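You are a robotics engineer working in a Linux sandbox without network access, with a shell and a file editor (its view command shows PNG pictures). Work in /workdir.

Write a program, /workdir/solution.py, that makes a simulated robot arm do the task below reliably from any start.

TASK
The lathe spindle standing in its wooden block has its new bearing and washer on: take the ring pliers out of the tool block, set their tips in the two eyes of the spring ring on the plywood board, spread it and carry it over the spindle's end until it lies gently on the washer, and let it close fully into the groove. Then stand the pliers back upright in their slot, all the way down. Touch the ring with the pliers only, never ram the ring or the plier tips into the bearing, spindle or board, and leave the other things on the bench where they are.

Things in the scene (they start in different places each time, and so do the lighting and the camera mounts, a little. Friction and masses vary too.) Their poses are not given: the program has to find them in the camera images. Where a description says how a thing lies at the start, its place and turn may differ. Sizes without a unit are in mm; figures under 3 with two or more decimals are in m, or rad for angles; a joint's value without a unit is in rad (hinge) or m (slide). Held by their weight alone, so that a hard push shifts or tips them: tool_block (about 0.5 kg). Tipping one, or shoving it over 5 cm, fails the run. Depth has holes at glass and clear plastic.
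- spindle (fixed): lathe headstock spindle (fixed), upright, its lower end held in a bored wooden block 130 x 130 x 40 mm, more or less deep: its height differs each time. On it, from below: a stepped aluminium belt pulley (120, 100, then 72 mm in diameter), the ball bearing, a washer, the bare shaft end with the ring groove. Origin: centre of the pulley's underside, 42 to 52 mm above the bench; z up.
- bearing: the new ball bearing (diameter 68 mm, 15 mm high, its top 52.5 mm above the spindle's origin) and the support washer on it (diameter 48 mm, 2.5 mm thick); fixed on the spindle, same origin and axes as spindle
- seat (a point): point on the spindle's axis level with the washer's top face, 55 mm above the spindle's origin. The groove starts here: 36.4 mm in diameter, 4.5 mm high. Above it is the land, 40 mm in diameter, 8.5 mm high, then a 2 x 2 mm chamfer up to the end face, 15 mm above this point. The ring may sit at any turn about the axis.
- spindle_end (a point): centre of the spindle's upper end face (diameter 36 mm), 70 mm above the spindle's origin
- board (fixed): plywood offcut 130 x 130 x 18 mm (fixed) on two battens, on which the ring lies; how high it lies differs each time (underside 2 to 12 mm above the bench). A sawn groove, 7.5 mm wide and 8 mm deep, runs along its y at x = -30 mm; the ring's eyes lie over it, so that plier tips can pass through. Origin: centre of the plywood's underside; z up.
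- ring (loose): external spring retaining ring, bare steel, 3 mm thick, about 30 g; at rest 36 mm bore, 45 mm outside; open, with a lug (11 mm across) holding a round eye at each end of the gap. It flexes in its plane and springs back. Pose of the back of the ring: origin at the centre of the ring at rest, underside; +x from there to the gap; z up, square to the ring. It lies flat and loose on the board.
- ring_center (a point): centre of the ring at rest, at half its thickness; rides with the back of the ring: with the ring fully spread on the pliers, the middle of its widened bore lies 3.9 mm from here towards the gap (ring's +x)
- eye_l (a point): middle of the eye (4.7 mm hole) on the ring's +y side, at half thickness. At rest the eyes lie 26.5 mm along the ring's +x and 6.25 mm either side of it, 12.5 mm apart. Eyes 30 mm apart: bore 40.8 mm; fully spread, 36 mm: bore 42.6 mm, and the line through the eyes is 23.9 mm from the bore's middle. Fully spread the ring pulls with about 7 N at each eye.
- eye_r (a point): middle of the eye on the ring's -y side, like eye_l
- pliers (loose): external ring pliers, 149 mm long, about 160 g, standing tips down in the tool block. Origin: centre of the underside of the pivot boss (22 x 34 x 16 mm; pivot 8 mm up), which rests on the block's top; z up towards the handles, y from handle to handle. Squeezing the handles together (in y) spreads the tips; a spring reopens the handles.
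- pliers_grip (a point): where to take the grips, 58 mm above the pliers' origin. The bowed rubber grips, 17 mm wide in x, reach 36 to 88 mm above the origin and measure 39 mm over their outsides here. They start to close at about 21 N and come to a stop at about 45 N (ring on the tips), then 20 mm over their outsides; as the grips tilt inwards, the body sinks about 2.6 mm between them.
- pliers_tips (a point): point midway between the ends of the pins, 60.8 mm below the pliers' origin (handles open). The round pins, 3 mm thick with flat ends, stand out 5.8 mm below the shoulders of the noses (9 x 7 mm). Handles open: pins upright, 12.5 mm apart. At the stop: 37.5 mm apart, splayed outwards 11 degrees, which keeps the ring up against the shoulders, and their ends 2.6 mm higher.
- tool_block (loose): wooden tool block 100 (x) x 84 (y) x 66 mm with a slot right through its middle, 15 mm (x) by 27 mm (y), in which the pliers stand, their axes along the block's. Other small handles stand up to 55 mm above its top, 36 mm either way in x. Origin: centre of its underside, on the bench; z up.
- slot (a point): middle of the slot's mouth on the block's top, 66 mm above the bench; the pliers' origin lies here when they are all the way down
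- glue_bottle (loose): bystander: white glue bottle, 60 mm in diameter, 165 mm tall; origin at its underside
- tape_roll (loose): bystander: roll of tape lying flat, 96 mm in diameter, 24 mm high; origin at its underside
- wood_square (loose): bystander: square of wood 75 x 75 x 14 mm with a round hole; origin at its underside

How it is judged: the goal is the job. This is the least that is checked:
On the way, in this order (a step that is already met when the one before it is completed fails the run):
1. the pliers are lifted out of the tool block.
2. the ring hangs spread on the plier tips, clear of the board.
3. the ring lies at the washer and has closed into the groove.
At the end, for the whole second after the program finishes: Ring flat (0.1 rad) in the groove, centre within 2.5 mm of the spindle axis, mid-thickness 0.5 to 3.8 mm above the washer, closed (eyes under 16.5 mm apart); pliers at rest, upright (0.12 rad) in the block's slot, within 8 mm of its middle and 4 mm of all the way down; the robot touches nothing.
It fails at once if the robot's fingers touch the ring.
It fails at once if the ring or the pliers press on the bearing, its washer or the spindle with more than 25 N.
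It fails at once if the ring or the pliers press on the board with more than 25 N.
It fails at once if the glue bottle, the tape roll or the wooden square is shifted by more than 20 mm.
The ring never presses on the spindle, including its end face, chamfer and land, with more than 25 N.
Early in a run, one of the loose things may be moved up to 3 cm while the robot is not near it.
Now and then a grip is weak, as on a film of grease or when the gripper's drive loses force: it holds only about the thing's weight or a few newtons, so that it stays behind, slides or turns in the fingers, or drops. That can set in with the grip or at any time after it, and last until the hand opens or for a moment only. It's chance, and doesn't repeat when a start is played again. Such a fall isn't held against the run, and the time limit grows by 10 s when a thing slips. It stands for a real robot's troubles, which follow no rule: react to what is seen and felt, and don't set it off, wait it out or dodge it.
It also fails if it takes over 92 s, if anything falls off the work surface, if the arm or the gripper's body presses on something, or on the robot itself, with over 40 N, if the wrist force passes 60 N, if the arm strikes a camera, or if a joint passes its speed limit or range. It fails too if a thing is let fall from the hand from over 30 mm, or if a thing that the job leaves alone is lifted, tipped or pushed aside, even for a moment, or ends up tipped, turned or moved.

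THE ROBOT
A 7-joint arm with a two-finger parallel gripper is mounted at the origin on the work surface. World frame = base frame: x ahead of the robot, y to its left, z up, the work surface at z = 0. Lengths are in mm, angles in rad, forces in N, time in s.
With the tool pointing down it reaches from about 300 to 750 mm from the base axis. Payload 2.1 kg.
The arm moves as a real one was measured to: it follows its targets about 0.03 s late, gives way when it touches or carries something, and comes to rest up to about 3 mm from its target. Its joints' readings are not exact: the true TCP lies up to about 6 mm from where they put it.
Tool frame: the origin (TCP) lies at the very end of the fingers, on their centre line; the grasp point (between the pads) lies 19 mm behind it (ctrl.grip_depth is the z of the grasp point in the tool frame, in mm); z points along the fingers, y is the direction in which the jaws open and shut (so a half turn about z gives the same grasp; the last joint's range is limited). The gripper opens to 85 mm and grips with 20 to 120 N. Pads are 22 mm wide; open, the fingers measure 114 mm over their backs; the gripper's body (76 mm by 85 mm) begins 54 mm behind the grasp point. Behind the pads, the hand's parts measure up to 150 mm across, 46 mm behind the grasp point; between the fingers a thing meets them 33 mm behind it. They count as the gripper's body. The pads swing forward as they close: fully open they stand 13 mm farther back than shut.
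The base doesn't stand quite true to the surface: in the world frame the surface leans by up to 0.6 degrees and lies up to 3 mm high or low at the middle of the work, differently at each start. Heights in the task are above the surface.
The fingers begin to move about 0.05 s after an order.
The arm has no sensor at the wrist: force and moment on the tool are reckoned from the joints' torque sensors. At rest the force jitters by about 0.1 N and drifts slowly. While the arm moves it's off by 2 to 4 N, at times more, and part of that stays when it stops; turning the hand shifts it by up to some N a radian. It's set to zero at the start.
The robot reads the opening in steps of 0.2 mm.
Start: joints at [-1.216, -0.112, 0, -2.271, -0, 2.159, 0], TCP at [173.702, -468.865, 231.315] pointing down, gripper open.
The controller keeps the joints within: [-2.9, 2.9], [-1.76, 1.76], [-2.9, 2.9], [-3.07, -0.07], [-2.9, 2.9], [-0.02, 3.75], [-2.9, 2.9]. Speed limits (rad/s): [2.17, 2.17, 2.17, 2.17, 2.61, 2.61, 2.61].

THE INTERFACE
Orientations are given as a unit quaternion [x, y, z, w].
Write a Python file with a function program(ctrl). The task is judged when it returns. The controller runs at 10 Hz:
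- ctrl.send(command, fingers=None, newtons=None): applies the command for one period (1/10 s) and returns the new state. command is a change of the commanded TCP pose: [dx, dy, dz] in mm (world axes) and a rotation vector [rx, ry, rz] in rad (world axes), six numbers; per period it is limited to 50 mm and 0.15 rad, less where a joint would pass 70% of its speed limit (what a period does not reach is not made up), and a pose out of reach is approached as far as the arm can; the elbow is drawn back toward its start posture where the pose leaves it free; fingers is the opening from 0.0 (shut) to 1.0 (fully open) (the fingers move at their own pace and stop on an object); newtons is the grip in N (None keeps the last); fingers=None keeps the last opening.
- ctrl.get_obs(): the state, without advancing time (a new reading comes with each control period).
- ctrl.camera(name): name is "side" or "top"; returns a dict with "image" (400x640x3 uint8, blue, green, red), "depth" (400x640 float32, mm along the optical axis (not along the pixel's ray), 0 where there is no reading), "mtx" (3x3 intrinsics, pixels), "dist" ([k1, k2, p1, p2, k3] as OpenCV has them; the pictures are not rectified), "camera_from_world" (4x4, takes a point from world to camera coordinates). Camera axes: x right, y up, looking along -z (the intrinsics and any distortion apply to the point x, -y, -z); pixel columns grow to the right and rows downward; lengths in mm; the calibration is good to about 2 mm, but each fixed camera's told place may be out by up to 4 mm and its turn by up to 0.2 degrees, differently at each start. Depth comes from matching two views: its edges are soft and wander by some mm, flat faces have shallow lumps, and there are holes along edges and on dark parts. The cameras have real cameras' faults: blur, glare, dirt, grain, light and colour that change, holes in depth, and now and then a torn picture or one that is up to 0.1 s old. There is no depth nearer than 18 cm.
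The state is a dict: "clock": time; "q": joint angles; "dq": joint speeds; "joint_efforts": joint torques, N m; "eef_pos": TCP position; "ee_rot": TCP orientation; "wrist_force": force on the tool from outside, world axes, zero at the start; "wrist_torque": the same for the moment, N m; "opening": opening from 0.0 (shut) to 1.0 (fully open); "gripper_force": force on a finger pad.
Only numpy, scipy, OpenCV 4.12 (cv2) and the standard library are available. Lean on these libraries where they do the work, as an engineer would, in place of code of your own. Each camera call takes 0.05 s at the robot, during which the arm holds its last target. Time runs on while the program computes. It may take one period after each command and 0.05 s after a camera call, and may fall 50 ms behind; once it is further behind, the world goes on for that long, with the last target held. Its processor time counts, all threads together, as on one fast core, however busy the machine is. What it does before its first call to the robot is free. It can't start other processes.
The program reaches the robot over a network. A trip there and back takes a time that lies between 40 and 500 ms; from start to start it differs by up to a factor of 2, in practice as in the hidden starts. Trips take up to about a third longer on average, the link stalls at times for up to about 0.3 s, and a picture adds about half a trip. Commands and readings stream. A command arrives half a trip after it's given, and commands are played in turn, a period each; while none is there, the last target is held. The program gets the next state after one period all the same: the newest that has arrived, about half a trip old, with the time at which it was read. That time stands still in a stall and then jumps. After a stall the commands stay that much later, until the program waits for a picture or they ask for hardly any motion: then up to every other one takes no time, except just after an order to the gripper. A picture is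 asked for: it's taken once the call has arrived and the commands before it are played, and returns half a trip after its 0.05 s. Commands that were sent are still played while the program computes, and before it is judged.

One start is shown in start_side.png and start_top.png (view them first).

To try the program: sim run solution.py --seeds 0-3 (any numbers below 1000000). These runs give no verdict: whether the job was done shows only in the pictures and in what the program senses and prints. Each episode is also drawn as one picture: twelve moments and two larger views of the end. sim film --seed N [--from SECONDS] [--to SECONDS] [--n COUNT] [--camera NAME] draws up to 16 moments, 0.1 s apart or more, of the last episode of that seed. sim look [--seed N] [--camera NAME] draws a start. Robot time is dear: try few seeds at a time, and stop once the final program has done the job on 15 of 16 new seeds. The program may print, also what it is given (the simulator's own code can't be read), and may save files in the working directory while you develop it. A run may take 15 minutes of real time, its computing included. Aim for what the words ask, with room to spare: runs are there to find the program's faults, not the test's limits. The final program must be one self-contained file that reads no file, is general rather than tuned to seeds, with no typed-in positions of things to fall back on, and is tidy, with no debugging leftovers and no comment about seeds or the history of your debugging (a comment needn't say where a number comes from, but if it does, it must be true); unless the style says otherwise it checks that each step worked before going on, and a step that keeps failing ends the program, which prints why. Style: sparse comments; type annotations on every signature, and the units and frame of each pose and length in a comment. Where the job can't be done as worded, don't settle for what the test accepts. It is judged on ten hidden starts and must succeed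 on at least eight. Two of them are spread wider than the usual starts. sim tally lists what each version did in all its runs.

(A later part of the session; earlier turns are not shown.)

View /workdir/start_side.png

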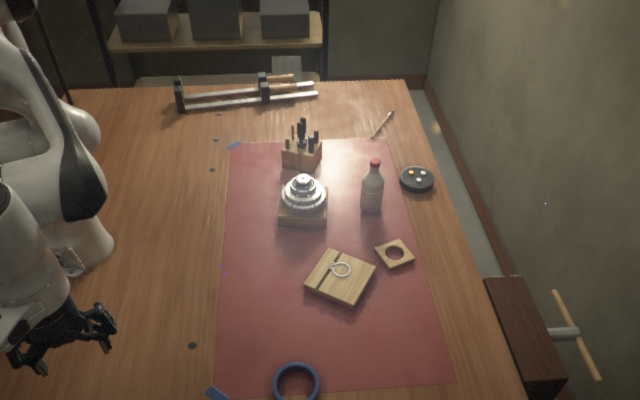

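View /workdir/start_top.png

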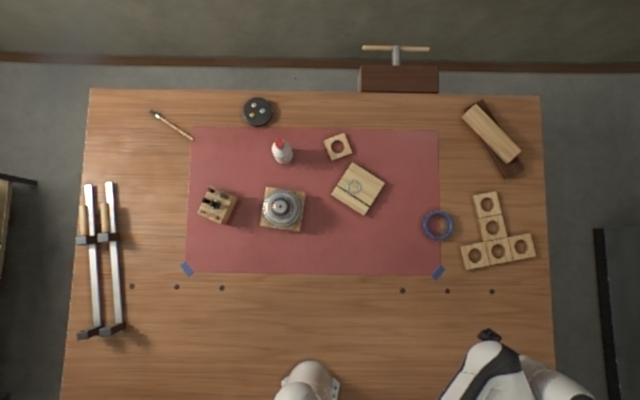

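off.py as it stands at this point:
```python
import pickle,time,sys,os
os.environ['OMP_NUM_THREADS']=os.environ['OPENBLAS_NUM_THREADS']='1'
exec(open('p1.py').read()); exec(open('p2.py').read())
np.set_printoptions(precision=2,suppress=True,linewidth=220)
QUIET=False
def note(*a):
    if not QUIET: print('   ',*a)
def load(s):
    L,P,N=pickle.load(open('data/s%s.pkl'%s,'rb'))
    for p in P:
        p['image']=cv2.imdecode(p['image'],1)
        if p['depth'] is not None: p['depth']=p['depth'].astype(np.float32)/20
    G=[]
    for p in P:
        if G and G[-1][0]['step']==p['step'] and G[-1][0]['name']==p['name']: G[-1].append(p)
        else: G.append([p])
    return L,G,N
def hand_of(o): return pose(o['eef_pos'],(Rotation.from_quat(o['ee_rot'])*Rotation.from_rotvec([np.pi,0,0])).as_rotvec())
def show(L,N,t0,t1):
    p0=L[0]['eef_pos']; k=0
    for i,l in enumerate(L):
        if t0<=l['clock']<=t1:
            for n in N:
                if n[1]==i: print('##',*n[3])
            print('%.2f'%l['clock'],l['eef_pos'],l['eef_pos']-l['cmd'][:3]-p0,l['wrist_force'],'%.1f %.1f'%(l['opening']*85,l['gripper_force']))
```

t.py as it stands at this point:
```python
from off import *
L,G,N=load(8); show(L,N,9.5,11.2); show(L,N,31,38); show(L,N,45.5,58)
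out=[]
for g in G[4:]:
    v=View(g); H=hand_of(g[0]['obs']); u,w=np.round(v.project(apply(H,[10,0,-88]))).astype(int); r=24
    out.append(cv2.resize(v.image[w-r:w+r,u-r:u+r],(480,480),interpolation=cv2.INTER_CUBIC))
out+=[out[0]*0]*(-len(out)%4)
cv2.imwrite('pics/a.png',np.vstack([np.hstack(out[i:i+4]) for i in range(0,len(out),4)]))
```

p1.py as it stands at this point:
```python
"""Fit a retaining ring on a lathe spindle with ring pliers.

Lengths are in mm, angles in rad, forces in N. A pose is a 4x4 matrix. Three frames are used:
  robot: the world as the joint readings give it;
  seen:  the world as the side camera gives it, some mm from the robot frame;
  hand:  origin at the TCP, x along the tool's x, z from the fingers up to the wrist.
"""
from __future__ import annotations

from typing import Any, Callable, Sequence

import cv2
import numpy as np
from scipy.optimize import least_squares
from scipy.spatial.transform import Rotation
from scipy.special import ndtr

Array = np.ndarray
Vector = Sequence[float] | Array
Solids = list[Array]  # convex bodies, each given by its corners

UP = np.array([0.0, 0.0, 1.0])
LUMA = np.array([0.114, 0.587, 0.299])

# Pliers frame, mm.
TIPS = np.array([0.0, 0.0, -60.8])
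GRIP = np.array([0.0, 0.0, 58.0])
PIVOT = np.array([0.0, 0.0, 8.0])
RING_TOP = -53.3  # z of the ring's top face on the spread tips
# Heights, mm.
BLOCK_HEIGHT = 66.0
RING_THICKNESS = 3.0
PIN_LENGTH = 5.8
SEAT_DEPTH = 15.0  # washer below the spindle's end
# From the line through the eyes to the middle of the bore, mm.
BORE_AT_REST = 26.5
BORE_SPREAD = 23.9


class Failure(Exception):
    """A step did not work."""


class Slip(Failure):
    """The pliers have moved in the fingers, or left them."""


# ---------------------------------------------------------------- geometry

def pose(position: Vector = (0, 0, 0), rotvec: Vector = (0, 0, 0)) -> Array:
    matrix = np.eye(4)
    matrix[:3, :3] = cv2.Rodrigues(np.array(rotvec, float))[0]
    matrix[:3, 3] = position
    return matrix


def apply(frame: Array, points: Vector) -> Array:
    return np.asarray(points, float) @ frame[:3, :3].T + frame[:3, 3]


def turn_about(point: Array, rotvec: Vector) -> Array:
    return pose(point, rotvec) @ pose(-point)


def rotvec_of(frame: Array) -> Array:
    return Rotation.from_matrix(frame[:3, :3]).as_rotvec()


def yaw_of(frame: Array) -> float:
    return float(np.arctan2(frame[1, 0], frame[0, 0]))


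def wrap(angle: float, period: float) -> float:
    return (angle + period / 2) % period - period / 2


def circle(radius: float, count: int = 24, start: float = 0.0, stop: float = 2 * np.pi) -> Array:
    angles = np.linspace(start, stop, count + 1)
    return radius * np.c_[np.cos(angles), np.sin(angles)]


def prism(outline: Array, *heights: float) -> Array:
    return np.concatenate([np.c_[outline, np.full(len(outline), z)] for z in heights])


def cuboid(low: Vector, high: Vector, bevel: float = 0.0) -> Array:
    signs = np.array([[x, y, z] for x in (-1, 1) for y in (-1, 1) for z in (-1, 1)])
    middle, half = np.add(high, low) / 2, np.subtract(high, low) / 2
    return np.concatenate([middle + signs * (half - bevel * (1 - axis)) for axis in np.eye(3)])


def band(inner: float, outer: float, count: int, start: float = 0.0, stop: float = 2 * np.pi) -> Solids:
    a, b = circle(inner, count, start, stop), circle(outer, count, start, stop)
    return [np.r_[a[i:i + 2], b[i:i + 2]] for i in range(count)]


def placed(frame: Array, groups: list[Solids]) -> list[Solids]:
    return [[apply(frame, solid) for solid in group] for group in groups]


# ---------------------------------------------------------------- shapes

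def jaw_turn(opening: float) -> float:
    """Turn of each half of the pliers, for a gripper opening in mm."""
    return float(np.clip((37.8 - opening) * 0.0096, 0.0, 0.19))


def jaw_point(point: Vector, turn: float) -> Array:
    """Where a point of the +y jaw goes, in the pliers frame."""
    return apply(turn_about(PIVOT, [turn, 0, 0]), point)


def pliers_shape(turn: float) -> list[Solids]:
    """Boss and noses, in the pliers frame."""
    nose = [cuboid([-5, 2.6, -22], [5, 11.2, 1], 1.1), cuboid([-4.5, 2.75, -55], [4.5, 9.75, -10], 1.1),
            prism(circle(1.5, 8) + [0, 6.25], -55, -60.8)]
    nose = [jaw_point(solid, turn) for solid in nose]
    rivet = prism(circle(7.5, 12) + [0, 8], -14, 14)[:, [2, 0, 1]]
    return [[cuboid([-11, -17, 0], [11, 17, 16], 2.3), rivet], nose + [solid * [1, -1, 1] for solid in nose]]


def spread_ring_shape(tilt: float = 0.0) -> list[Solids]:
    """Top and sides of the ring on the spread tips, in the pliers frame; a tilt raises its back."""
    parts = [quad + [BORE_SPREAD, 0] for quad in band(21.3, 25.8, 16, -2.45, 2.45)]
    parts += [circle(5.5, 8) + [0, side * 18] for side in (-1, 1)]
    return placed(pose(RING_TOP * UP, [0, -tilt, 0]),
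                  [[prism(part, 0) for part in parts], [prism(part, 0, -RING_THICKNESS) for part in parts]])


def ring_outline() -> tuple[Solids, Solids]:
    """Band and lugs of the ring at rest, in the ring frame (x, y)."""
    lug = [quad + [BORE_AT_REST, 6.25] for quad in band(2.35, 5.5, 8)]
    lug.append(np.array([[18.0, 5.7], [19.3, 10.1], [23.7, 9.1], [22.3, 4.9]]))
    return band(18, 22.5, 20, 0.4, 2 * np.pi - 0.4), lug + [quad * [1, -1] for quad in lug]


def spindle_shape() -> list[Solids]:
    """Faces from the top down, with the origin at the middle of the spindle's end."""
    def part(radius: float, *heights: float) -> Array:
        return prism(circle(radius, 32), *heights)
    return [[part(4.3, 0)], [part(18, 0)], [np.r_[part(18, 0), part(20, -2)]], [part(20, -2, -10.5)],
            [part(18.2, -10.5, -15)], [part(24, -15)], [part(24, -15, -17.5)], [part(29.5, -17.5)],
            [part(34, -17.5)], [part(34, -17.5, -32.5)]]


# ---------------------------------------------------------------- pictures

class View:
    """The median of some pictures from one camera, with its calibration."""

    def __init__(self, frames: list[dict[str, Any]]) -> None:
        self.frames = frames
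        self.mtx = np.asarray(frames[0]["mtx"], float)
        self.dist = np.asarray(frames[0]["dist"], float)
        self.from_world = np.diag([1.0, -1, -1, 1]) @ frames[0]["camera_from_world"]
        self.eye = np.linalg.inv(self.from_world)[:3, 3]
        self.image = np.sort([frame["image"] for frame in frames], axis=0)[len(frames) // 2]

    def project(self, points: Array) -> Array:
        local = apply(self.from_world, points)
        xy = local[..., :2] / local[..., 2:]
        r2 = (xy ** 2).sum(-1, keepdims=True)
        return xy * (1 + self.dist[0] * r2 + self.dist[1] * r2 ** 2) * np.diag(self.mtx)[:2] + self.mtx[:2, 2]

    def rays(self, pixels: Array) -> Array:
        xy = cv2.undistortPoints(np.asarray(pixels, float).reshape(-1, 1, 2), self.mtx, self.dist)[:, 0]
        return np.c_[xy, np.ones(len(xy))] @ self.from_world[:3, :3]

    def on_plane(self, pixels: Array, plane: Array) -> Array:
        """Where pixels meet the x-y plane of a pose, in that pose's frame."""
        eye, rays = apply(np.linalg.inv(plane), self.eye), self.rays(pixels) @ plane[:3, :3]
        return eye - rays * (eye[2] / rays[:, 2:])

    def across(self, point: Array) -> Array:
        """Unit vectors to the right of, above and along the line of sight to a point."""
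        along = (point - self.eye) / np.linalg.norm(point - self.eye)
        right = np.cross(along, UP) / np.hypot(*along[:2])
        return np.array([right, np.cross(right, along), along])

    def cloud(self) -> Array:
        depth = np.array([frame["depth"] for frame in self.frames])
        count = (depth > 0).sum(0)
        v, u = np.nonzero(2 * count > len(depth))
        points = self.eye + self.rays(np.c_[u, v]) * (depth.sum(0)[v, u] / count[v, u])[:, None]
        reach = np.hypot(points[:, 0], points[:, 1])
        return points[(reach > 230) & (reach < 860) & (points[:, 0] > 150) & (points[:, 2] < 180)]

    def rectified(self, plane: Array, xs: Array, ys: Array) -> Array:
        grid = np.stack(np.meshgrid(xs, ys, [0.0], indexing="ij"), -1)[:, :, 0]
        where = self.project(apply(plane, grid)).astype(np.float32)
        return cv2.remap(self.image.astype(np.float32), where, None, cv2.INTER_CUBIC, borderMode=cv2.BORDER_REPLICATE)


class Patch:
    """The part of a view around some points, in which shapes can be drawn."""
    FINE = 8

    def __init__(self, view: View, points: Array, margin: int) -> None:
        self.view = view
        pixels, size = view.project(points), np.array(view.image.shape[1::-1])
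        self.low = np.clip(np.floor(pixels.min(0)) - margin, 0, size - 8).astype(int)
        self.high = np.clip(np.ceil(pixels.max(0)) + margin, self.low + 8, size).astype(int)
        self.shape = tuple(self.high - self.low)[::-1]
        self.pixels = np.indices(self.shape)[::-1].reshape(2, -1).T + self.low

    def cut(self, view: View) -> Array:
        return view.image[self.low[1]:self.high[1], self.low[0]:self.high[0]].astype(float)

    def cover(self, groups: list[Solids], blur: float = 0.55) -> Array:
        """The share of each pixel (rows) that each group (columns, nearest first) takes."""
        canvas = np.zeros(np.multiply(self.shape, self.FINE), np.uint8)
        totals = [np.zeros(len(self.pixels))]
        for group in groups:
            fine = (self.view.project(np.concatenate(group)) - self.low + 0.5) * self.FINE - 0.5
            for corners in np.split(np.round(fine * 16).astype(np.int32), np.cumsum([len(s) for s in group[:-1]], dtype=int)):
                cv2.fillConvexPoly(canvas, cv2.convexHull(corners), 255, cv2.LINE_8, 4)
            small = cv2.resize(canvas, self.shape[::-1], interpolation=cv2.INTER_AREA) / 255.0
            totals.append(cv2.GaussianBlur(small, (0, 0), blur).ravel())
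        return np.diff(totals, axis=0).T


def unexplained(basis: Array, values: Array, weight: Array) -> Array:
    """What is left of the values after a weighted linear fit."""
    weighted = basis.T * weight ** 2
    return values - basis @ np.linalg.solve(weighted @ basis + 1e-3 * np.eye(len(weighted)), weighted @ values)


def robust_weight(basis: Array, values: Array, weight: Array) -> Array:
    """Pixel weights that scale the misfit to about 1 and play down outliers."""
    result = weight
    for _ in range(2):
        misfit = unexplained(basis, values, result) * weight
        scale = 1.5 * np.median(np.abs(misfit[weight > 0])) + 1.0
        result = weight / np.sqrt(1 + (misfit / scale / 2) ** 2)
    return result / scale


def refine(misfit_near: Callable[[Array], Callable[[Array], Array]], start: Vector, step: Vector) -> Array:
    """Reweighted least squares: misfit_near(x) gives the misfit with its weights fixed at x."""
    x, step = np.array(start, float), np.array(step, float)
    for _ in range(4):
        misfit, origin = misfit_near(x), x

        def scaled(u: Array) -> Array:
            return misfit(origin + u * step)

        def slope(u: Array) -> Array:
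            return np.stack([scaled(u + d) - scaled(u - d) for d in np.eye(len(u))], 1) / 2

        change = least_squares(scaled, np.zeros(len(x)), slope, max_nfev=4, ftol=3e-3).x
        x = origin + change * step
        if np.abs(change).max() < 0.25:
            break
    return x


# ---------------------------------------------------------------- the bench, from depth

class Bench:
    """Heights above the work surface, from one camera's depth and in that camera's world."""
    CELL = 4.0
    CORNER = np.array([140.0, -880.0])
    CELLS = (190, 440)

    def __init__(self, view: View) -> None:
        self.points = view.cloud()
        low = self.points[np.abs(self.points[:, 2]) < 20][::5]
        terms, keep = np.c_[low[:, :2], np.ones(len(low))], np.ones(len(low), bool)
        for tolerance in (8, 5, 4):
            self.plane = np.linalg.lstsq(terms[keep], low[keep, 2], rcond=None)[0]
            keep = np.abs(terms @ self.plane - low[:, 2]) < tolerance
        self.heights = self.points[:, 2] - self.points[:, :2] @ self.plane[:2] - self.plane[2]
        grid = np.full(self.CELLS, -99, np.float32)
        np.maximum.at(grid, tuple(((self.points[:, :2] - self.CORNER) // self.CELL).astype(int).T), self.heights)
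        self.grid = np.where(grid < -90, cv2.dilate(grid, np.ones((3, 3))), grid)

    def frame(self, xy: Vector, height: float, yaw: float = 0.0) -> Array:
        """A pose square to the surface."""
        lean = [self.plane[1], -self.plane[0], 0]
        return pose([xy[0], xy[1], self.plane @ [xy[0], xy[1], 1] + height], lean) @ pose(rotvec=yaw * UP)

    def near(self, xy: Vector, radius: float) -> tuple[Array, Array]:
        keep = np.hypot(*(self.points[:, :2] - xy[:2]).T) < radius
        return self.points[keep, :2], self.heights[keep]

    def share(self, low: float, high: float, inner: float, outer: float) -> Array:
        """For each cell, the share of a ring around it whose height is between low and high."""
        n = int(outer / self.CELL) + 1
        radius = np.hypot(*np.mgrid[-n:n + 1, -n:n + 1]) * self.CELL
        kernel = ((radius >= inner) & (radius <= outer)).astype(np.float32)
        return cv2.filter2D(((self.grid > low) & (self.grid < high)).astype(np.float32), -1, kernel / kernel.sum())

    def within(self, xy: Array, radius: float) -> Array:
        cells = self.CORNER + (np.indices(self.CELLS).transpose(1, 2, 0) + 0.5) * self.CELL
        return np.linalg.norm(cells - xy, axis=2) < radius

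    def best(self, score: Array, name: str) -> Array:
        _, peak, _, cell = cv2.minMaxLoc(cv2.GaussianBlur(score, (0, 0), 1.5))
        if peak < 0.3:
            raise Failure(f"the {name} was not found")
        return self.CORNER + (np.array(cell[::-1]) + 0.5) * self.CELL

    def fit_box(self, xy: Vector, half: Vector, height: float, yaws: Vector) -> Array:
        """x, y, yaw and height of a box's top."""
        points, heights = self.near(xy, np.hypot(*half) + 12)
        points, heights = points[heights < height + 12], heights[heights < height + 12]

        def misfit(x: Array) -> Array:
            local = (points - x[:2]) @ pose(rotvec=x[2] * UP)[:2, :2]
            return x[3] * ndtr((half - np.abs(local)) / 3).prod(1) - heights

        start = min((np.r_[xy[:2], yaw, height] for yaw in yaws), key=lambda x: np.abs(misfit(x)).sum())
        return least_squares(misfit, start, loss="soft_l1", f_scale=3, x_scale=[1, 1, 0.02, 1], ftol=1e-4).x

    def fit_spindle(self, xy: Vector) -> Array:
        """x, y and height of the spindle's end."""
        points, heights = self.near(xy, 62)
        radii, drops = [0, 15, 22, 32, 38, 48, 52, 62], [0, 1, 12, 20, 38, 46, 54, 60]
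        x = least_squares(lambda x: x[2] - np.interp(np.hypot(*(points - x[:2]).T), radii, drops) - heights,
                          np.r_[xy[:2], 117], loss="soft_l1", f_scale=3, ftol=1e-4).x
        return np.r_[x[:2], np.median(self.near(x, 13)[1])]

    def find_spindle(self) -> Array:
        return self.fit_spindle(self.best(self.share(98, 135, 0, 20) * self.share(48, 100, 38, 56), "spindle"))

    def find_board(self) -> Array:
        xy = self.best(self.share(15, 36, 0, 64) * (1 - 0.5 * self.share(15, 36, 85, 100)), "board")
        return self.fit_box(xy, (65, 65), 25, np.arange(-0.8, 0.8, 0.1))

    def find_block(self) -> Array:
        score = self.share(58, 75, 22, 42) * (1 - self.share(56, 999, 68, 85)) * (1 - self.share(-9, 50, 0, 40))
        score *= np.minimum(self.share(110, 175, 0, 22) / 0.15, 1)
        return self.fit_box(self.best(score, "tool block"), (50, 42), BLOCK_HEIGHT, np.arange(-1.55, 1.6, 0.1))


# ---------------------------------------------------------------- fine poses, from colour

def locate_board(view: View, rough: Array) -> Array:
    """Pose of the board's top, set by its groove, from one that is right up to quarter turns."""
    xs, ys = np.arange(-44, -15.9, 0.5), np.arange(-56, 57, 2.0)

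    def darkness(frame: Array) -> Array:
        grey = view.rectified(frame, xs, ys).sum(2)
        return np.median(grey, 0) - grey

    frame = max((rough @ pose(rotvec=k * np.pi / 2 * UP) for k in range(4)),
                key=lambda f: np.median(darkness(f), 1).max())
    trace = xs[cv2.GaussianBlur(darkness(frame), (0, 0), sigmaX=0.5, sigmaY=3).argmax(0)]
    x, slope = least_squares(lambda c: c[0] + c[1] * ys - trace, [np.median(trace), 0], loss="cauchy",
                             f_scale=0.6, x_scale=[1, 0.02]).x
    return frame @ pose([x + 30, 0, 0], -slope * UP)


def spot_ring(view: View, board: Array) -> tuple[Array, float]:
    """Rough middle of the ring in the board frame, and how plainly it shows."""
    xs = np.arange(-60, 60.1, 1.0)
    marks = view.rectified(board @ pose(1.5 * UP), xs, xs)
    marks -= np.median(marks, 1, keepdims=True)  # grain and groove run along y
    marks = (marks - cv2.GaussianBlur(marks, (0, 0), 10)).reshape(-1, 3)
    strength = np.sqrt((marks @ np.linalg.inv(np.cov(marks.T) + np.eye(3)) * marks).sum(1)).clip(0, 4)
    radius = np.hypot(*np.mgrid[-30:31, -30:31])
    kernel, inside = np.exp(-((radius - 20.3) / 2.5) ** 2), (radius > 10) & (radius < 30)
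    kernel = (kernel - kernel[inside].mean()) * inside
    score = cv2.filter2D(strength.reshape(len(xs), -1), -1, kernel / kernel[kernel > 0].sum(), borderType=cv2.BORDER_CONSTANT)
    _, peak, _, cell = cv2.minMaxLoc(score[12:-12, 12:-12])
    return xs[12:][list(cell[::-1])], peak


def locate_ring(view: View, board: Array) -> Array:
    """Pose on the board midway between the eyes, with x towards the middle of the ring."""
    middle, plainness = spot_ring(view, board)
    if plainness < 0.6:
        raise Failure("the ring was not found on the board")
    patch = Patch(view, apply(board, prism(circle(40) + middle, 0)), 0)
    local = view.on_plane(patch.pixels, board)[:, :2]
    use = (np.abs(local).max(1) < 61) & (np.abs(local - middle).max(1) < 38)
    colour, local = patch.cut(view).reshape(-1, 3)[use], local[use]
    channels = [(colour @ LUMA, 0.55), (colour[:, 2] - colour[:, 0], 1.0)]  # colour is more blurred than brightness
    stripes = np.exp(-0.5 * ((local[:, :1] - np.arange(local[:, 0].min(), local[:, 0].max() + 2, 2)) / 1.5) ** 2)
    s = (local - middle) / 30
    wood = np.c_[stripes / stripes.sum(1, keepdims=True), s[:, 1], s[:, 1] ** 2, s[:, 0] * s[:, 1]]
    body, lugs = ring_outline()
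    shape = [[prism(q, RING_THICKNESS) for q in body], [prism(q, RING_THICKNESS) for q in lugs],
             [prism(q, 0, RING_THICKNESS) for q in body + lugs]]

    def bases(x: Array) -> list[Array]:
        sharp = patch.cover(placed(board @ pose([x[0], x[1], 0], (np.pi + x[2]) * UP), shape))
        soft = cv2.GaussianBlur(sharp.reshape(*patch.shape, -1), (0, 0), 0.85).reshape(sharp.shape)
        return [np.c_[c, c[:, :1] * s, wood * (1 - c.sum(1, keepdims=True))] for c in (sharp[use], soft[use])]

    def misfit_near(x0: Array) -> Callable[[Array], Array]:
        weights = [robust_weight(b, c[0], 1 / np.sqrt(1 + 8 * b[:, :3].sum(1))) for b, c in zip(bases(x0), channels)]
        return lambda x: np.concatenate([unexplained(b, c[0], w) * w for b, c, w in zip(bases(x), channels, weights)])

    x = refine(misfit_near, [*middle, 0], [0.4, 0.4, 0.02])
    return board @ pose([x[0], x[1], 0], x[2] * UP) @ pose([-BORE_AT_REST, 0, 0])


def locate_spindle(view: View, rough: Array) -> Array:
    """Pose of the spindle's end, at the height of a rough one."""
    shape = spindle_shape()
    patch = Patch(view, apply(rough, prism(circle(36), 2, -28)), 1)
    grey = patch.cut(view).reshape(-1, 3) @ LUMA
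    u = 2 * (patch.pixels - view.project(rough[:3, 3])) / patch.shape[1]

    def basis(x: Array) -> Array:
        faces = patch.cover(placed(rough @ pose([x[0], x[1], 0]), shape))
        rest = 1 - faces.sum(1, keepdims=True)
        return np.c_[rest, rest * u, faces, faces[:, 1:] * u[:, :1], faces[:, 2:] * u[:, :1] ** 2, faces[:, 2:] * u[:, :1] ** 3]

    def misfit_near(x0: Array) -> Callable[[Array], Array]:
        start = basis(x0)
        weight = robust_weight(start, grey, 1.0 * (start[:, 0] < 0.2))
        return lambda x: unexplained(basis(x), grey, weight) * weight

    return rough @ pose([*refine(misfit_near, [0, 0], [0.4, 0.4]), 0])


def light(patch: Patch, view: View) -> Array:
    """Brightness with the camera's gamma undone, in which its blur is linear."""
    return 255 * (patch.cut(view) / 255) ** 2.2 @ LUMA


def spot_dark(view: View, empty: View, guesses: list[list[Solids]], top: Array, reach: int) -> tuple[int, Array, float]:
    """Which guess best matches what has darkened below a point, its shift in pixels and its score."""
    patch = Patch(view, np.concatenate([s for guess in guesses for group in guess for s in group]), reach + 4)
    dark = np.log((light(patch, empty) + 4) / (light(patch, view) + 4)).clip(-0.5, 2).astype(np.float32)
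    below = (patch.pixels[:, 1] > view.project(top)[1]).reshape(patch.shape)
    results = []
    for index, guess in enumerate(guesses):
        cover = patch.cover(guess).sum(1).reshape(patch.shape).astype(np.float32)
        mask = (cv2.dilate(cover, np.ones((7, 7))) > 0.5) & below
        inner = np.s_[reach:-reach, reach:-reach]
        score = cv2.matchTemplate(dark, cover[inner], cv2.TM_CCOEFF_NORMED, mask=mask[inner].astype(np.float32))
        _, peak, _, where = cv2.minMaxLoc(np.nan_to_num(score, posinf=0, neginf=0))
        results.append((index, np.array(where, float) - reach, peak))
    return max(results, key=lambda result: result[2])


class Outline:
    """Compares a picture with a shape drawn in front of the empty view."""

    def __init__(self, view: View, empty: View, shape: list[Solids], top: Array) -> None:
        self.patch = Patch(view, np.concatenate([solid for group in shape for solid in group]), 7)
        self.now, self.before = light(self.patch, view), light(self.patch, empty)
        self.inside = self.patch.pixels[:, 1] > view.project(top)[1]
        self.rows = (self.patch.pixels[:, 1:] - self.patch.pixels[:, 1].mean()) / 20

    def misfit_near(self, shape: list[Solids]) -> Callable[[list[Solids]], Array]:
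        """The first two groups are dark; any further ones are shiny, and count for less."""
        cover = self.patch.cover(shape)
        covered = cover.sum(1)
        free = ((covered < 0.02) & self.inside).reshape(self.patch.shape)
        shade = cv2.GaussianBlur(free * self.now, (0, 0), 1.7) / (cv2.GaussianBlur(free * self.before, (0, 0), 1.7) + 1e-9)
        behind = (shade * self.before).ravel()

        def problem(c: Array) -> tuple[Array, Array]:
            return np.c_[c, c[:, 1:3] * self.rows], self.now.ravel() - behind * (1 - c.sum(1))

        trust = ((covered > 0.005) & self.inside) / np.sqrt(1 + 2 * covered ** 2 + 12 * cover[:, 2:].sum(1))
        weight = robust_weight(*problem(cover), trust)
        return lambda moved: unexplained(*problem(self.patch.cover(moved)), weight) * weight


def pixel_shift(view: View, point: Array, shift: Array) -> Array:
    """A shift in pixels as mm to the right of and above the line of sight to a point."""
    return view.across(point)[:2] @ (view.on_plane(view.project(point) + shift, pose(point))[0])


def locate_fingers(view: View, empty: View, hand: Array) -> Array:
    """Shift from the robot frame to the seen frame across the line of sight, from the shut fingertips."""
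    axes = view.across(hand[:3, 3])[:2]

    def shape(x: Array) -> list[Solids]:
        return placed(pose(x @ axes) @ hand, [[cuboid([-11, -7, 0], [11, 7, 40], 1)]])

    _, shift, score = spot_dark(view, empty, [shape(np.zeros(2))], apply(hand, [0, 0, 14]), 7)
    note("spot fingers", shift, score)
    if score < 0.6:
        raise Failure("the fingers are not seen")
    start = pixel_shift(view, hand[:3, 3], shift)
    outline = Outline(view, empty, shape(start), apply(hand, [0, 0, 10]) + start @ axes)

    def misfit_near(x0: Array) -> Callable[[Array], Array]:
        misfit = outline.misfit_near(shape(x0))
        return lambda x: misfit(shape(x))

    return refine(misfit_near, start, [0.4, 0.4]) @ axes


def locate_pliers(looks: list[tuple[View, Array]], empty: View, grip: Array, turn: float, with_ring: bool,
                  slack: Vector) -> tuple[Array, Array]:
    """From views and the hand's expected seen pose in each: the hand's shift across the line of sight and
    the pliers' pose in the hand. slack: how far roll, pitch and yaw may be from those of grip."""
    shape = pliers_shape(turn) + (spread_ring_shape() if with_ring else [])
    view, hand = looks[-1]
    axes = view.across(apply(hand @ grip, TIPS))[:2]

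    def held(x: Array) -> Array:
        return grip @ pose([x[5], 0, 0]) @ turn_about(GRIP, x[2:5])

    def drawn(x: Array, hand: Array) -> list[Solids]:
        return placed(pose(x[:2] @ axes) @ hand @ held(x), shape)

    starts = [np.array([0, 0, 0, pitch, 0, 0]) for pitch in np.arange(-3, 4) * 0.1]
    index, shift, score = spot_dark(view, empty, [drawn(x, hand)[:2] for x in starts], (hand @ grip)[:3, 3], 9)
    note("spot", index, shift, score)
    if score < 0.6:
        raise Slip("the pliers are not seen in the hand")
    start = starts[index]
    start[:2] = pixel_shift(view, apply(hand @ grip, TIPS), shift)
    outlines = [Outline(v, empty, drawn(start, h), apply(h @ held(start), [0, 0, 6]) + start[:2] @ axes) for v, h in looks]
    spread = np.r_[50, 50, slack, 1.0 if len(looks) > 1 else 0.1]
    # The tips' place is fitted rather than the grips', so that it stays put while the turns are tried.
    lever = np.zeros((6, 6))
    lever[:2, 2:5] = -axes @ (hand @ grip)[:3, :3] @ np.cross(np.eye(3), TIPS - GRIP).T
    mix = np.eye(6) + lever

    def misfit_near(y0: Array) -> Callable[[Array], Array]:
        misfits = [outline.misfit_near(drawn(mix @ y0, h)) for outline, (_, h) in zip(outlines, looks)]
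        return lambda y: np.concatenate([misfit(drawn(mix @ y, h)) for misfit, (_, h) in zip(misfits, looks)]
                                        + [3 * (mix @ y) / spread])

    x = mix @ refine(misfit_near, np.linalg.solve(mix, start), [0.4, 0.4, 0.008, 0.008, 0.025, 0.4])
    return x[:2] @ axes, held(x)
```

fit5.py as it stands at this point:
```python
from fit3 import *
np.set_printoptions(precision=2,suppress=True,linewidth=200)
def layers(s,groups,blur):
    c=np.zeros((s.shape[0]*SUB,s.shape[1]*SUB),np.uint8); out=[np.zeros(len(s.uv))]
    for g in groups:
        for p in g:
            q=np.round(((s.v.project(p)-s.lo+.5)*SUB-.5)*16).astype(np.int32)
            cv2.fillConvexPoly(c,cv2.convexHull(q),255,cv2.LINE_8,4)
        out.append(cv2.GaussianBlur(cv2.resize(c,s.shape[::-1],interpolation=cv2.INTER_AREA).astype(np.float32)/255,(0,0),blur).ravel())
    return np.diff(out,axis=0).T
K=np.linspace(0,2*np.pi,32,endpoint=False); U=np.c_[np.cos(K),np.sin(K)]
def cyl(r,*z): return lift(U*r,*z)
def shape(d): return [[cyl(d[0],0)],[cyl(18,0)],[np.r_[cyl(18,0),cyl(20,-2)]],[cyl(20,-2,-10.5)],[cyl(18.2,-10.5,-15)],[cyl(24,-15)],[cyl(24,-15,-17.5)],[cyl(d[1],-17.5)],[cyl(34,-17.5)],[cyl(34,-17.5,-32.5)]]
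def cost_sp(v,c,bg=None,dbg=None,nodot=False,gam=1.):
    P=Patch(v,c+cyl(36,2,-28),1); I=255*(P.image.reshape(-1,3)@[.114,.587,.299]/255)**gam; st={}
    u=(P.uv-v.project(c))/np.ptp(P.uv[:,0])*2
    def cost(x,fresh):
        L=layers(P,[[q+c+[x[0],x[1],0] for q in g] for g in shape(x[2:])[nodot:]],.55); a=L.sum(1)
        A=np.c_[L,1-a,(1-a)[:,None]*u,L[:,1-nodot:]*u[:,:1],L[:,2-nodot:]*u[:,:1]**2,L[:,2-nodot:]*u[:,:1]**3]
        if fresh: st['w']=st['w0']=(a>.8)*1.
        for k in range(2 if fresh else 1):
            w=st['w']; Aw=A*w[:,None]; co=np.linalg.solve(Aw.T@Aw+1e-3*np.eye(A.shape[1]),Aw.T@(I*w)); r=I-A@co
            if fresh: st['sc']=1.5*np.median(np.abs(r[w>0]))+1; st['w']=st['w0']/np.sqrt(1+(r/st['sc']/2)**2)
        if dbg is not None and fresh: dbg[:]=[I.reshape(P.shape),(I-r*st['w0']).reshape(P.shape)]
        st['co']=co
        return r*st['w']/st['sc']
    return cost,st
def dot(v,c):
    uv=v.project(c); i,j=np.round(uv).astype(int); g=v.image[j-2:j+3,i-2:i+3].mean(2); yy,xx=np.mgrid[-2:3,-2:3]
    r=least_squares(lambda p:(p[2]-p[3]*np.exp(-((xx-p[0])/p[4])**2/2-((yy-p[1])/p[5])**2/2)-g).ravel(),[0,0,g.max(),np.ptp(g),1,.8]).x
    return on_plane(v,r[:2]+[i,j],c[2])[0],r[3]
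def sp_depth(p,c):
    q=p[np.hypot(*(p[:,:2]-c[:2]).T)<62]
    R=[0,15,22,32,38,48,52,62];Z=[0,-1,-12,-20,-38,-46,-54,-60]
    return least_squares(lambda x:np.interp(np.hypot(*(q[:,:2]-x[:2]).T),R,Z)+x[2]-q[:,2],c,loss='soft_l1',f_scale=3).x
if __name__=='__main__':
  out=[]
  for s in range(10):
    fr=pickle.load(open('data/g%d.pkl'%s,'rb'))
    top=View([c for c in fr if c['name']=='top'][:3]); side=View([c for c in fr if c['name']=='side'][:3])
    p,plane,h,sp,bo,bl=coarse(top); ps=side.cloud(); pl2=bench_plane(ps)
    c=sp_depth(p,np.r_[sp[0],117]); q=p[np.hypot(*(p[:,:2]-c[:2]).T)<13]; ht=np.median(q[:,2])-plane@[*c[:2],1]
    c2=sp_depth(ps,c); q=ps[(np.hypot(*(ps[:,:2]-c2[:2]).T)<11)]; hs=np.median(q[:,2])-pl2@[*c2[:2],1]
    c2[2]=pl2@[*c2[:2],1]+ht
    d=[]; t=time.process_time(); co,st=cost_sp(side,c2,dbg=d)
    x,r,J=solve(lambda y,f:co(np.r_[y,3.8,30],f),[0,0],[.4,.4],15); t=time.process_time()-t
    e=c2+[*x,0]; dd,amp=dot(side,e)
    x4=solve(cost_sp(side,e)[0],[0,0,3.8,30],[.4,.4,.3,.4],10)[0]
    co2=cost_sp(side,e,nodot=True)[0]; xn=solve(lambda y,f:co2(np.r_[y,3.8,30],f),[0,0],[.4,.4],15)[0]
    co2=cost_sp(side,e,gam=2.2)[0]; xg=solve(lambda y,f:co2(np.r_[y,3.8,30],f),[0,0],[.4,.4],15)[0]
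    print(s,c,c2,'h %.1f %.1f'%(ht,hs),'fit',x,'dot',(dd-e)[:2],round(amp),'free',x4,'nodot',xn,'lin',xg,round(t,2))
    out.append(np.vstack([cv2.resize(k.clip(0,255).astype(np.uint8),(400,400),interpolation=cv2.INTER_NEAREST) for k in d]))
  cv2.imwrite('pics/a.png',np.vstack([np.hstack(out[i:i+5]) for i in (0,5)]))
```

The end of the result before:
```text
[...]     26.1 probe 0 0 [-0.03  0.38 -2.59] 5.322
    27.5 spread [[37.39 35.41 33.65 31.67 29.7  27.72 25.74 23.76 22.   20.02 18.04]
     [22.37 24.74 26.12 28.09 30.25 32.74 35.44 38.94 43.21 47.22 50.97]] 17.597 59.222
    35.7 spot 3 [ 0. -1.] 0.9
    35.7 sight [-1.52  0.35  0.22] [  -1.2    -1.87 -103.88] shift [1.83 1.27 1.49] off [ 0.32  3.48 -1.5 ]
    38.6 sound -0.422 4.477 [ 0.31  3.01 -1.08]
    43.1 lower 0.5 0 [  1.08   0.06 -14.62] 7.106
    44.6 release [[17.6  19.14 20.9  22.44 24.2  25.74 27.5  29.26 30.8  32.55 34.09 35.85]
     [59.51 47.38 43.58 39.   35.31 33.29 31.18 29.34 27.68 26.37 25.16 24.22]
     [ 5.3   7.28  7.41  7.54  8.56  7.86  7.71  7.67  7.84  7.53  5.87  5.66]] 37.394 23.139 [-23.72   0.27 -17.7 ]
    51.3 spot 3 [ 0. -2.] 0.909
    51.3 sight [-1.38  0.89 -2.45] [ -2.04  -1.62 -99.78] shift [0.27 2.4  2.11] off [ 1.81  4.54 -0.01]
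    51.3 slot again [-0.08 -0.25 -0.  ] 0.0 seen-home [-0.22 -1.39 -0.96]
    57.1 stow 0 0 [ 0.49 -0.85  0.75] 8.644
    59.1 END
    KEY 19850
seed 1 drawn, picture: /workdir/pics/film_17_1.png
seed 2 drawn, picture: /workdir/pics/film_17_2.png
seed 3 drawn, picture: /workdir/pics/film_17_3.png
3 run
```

```bash
cd /workdir; cat > endpics.py <<'E'
from off import *
out=[]
for s in sys.argv[1:]:
    L,G,N=load(s); n=N[0][3]; end=n[1]; slot=n[n.index('slot')+1] if 0 else [x for x in n if isinstance(x,np.ndarray)][3]
    side=[g for g in G if g[0]['name']=='side']; tops=[g for g in G if g[0]['name']=='top']
    def crop(v,p,r):
        u,w=np.round(v.project(p)).astype(int); im=np.pad(v.image,((60,60),(60,60),(0,0)))
        return cv2.resize(im[w+60-r:w+60+r,u+60-r:u+60+r],(300,300),interpolation=cv2.INTER_CUBIC)
    a,b=View(side[0]),View(side[-1]); r=int(46*507/np.linalg.norm(a.eye-end))
    row=np.hstack([crop(a,end-[0,0,10],r),crop(b,end-[0,0,10],r),crop(View(tops[0]),end-[0,0,10],14),crop(View(tops[-1]),end-[0,0,10],14),crop(a,slot+[0,0,25],32),crop(b,slot+[0,0,25],32)])
    cv2.putText(row,s,(5,25),0,.8,(0,255,0),2); out.append(row)
cv2.imwrite('pics/a.png',np.vstack(out))
E
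python3 endpics.py 1 2 3
```

View /workdir/pics/a.png

View /workdir/pics/film_17_2.png

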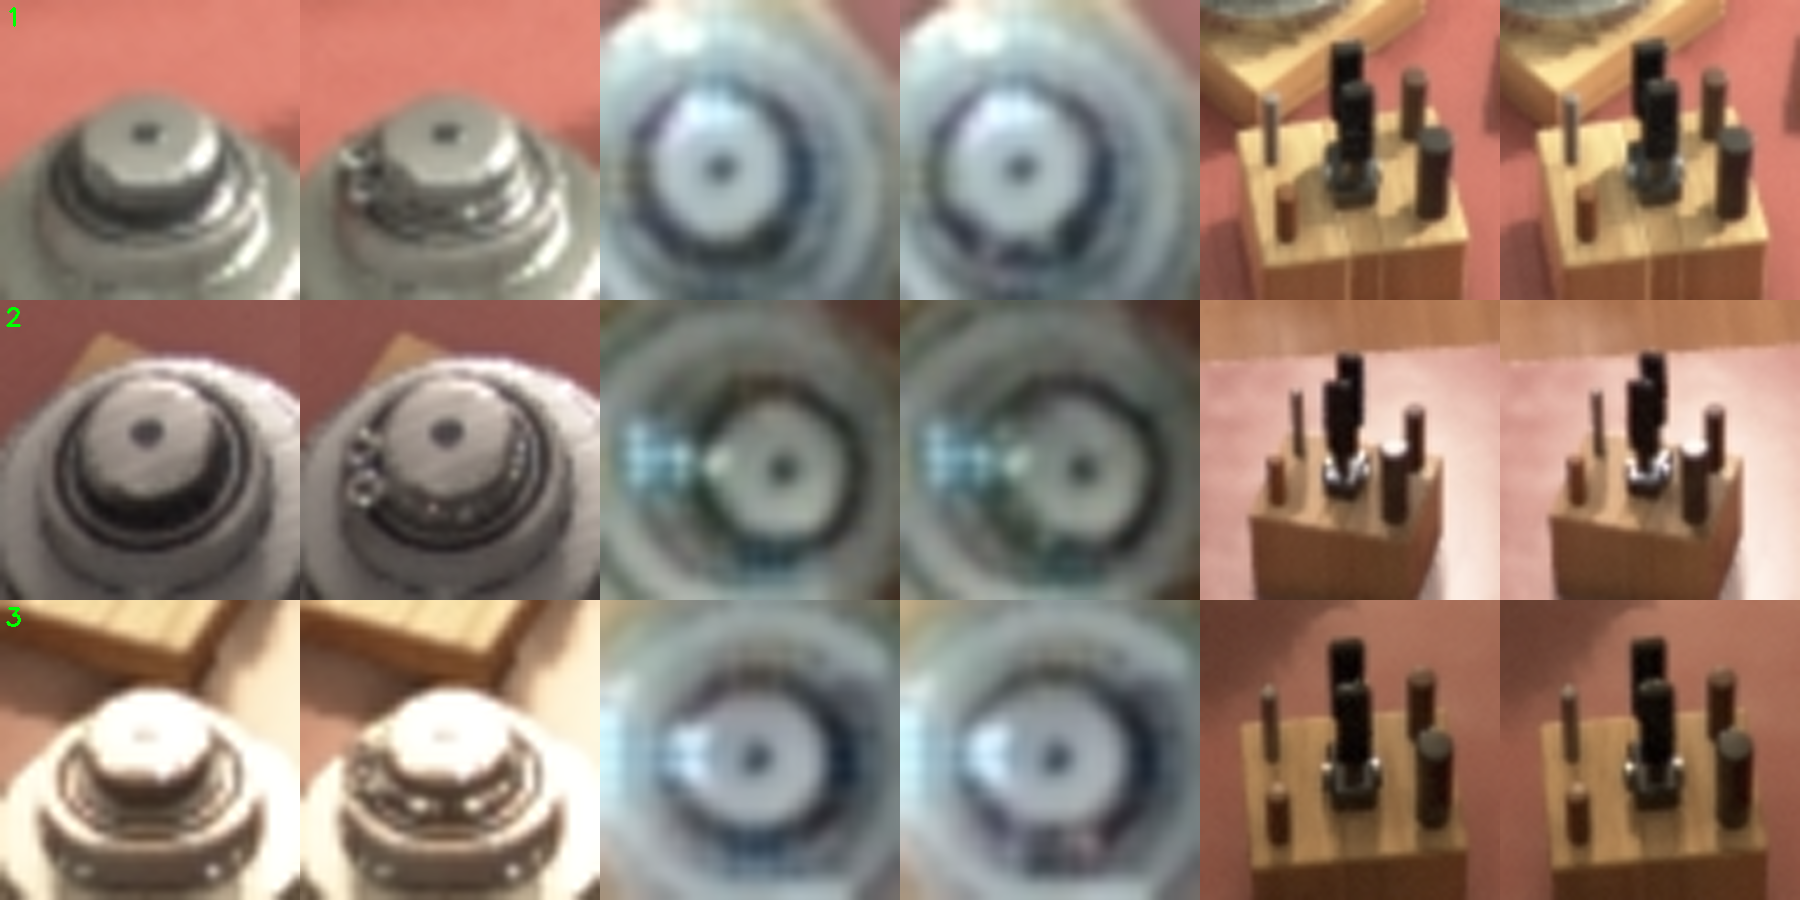

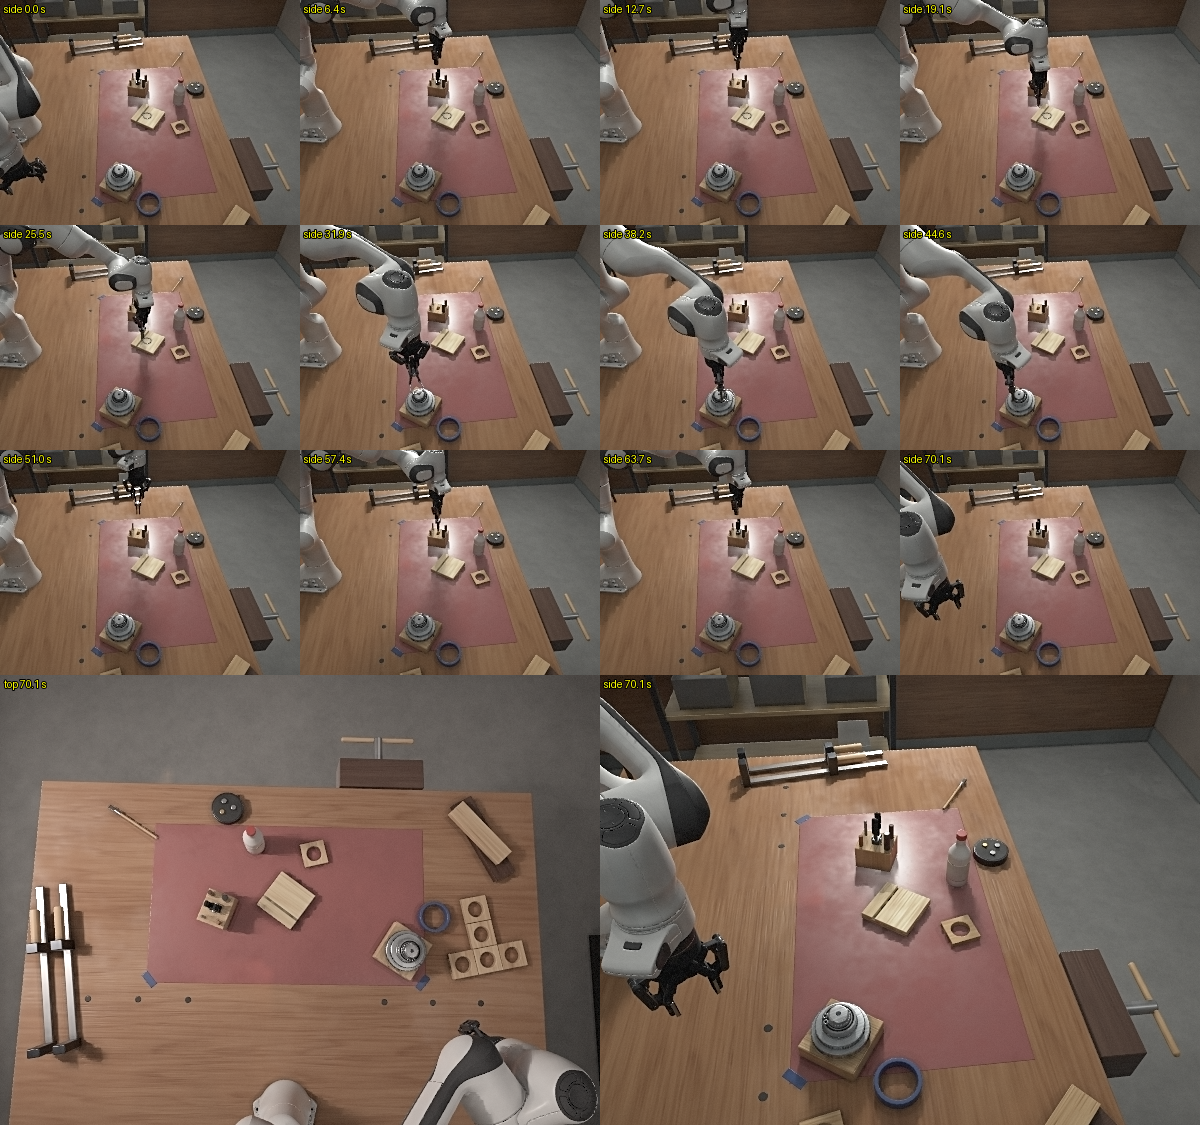

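```bash
cd /workdir; python3 - <<'E'
s=open('p1.py').read()
a=s.index('def spot_dark'); b=s.index('class Outline')
s=s[:a]+'''def spot_dark(view: View, empty: View, guesses: list[list[Solids]], top: Array, reach: int) -> tuple[int, Array, float]:
    """Which guess best matches what has darkened below a point, its shift in pixels and its score (up to 1)."""
    patch = Patch(view, np.concatenate([s for guess in guesses for group in guess for s in group]), reach + 4)
    now, before = patch.cut(view) @ LUMA, patch.cut(empty) @ LUMA
    before *= np.median(now / (before + 1))
    black = np.percentile(now, 2)
    contrast = np.maximum(before - black, 1)
    trust = (np.minimum(contrast / 50, 1) ** 2).astype(np.float32)
    evidence = trust * np.clip(3 * (before - now) / contrast - 1.5, -1, 1).astype(np.float32)
    below = (patch.pixels[:, 1] > view.project(top)[1]).reshape(patch.shape)
    results = []
    for index, guess in enumerate(guesses):
        cover = patch.cover(guess).sum(1).reshape(patch.shape)
        around = (cv2.dilate(cover, np.ones((5, 5))) > 0.5) & (cover < 0.2)
        score = 0.0
        for mask, sign in ((cover > 0.7, 0.5), (around, -0.5)):
            mask = (mask & below)[reach:-reach, reach:-reach].astype(np.float32)
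            score = score + sign * cv2.matchTemplate(evidence, mask, cv2.TM_CCORR) / (cv2.matchTemplate(trust, mask, cv2.TM_CCORR) + 2)
        _, peak, _, where = cv2.minMaxLoc(score)
        results.append((index, np.array(where, float) - reach, peak))
    return max(results, key=lambda result: result[2])


'''+s[b:]
s=s.replace("if score < 0.6:","if score < 0.4:")
s=s.replace('''    def find_spindle(''','''    def find_handles(self, slot: Array) -> Array | None:
        """Middle of what stands over a slot as high as only the pliers do, in the slot's frame."""
        local = apply(np.linalg.inv(slot), self.points)
        local = local[(np.abs(local[:, :2]) < [24, 34]).all(1) & (local[:, 2] > 62) & (local[:, 2] < 100)]
        return local.mean(0) if len(local) >= 12 else None

    def find_spindle(''')
open('p1.py','w').write(s)
E
cat > t.py <<'E'
import off
from off import *
for s in range(10):
    fr=pickle.load(open('data/g%d.pkl'%s,'rb'))
    top=View([c for c in fr if c['name']=='top'][:3]); side=View([c for c in fr if c['name']=='side'][:3])
    a,b=Bench(top),Bench(side); bl=a.find_block(); bl2=b.fit_box(bl,(50,42),66,[bl[2]]); S=b.frame(bl2,66,bl2[2])
    l=apply(np.linalg.inv(S),b.points); l=l[(np.abs(l[:, :2]) < [24, 34]).all(1) & (l[:, 2] > 62) & (l[:, 2] < 100)]
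    print(s,b.find_handles(S),len(l),np.percentile(l[:,2],95))
for s in (1,2,3):
    L,G,N=load(s); empty=View(G[1]); print(s)
    for i,(tn,ring) in ((4,(0,0)),(5,(0,0)),(7,(.19,1)),(9,(0,0))):
        g=G[i]; v=View(g); H=hand_of(g[1]['obs'])@pose([0,0,-39-4*ring]); sh=pliers_shape(tn)
        print('  ',spot_dark(v,empty,[placed(H@turn_about(GRIP,[0,p,0]),sh) for p in np.arange(-3,4)*.1],H[:3,3],9), 'absent',spot_dark(View(G[-2]),empty,[placed(H,sh)],H[:3,3],9)[2], 'low',spot_dark(v,empty,[placed(H@pose([0,0,-80]),sh)],H[:3,3]-[0,0,80],9)[2])
    g=G[2]; locate_fingers(View(g),empty,hand_of(g[1]['obs']))
E
python3 t.py
```

```text
0 [ 1.06 -3.53 74.89] 126 84.75870208143141
1 [-0.56 -2.6  74.26] 121 83.61947828976659
2 [-2.06 -5.38 74.15] 67 83.84013253873484
3 [-1.91 -3.12 74.85] 123 84.25569942107484
4 [-3.17 -2.29 74.59] 70 83.34287548172779
5 [ 0.39 -3.13 74.86] 98 84.81654102844851
6 [-1.73  0.65 73.39] 78 83.3611021435846
7 [ 1.43 -4.42 74.52] 111 84.0848233638898
8 [ 1.35 -3.47 73.13] 68 81.08541105177696
9 [ 2.15 -3.06 75.77] 146 86.01506173757153
1
   (3, array([-1., -1.]), 0.8212831020355225) absent 0.003711014986038208 low 0.20519545674324036
   (3, array([-1., -1.]), 0.7814134359359741) absent 0.019864141941070557 low 0.19869253039360046
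   (3, array([-1., -1.]), 0.879902720451355) absent 0.0012642145156860352 low 0.20007601380348206
   (3, array([-1., -1.]), 0.8329254388809204) absent 0.00017011165618896484 low 0.14385917782783508
    spot fingers [ 0. -1.] 0.8453730344772339
2
   (4, array([ 3., -1.]), 0.8080371618270874) absent 0.005098789930343628 low 0.06769683957099915
   (3, array([ 1., -3.]), 0.7224950790405273) absent 0.08377838134765625 low 0.2396206259727478
   (3, array([ 2., -3.]), 0.8362423181533813) absent 0.034909605979919434 low 0.23005223274230957
   (3, array([ 0., -2.]), 0.8291158080101013) absent 0.004880994558334351 low 0.13894647359848022
    spot fingers [ 1. -2.] 0.7280645370483398
3
   (3, array([-1.,  0.]), 0.8860163688659668) absent -0.0008018314838409424 low 0.20549994707107544
   (3, array([-1.,  0.]), 0.8904314637184143) absent 0.05142396688461304 low 0.23841524124145508
   (3, array([0., 0.]), 0.7921944856643677) absent 0.052404552698135376 low 0.3022763729095459
   (3, array([ 0., -2.]), 0.8137376308441162) absent 0.004083961248397827 low 0.15904021263122559
    spot fingers [ 1. -1.] 0.8055450320243835
```

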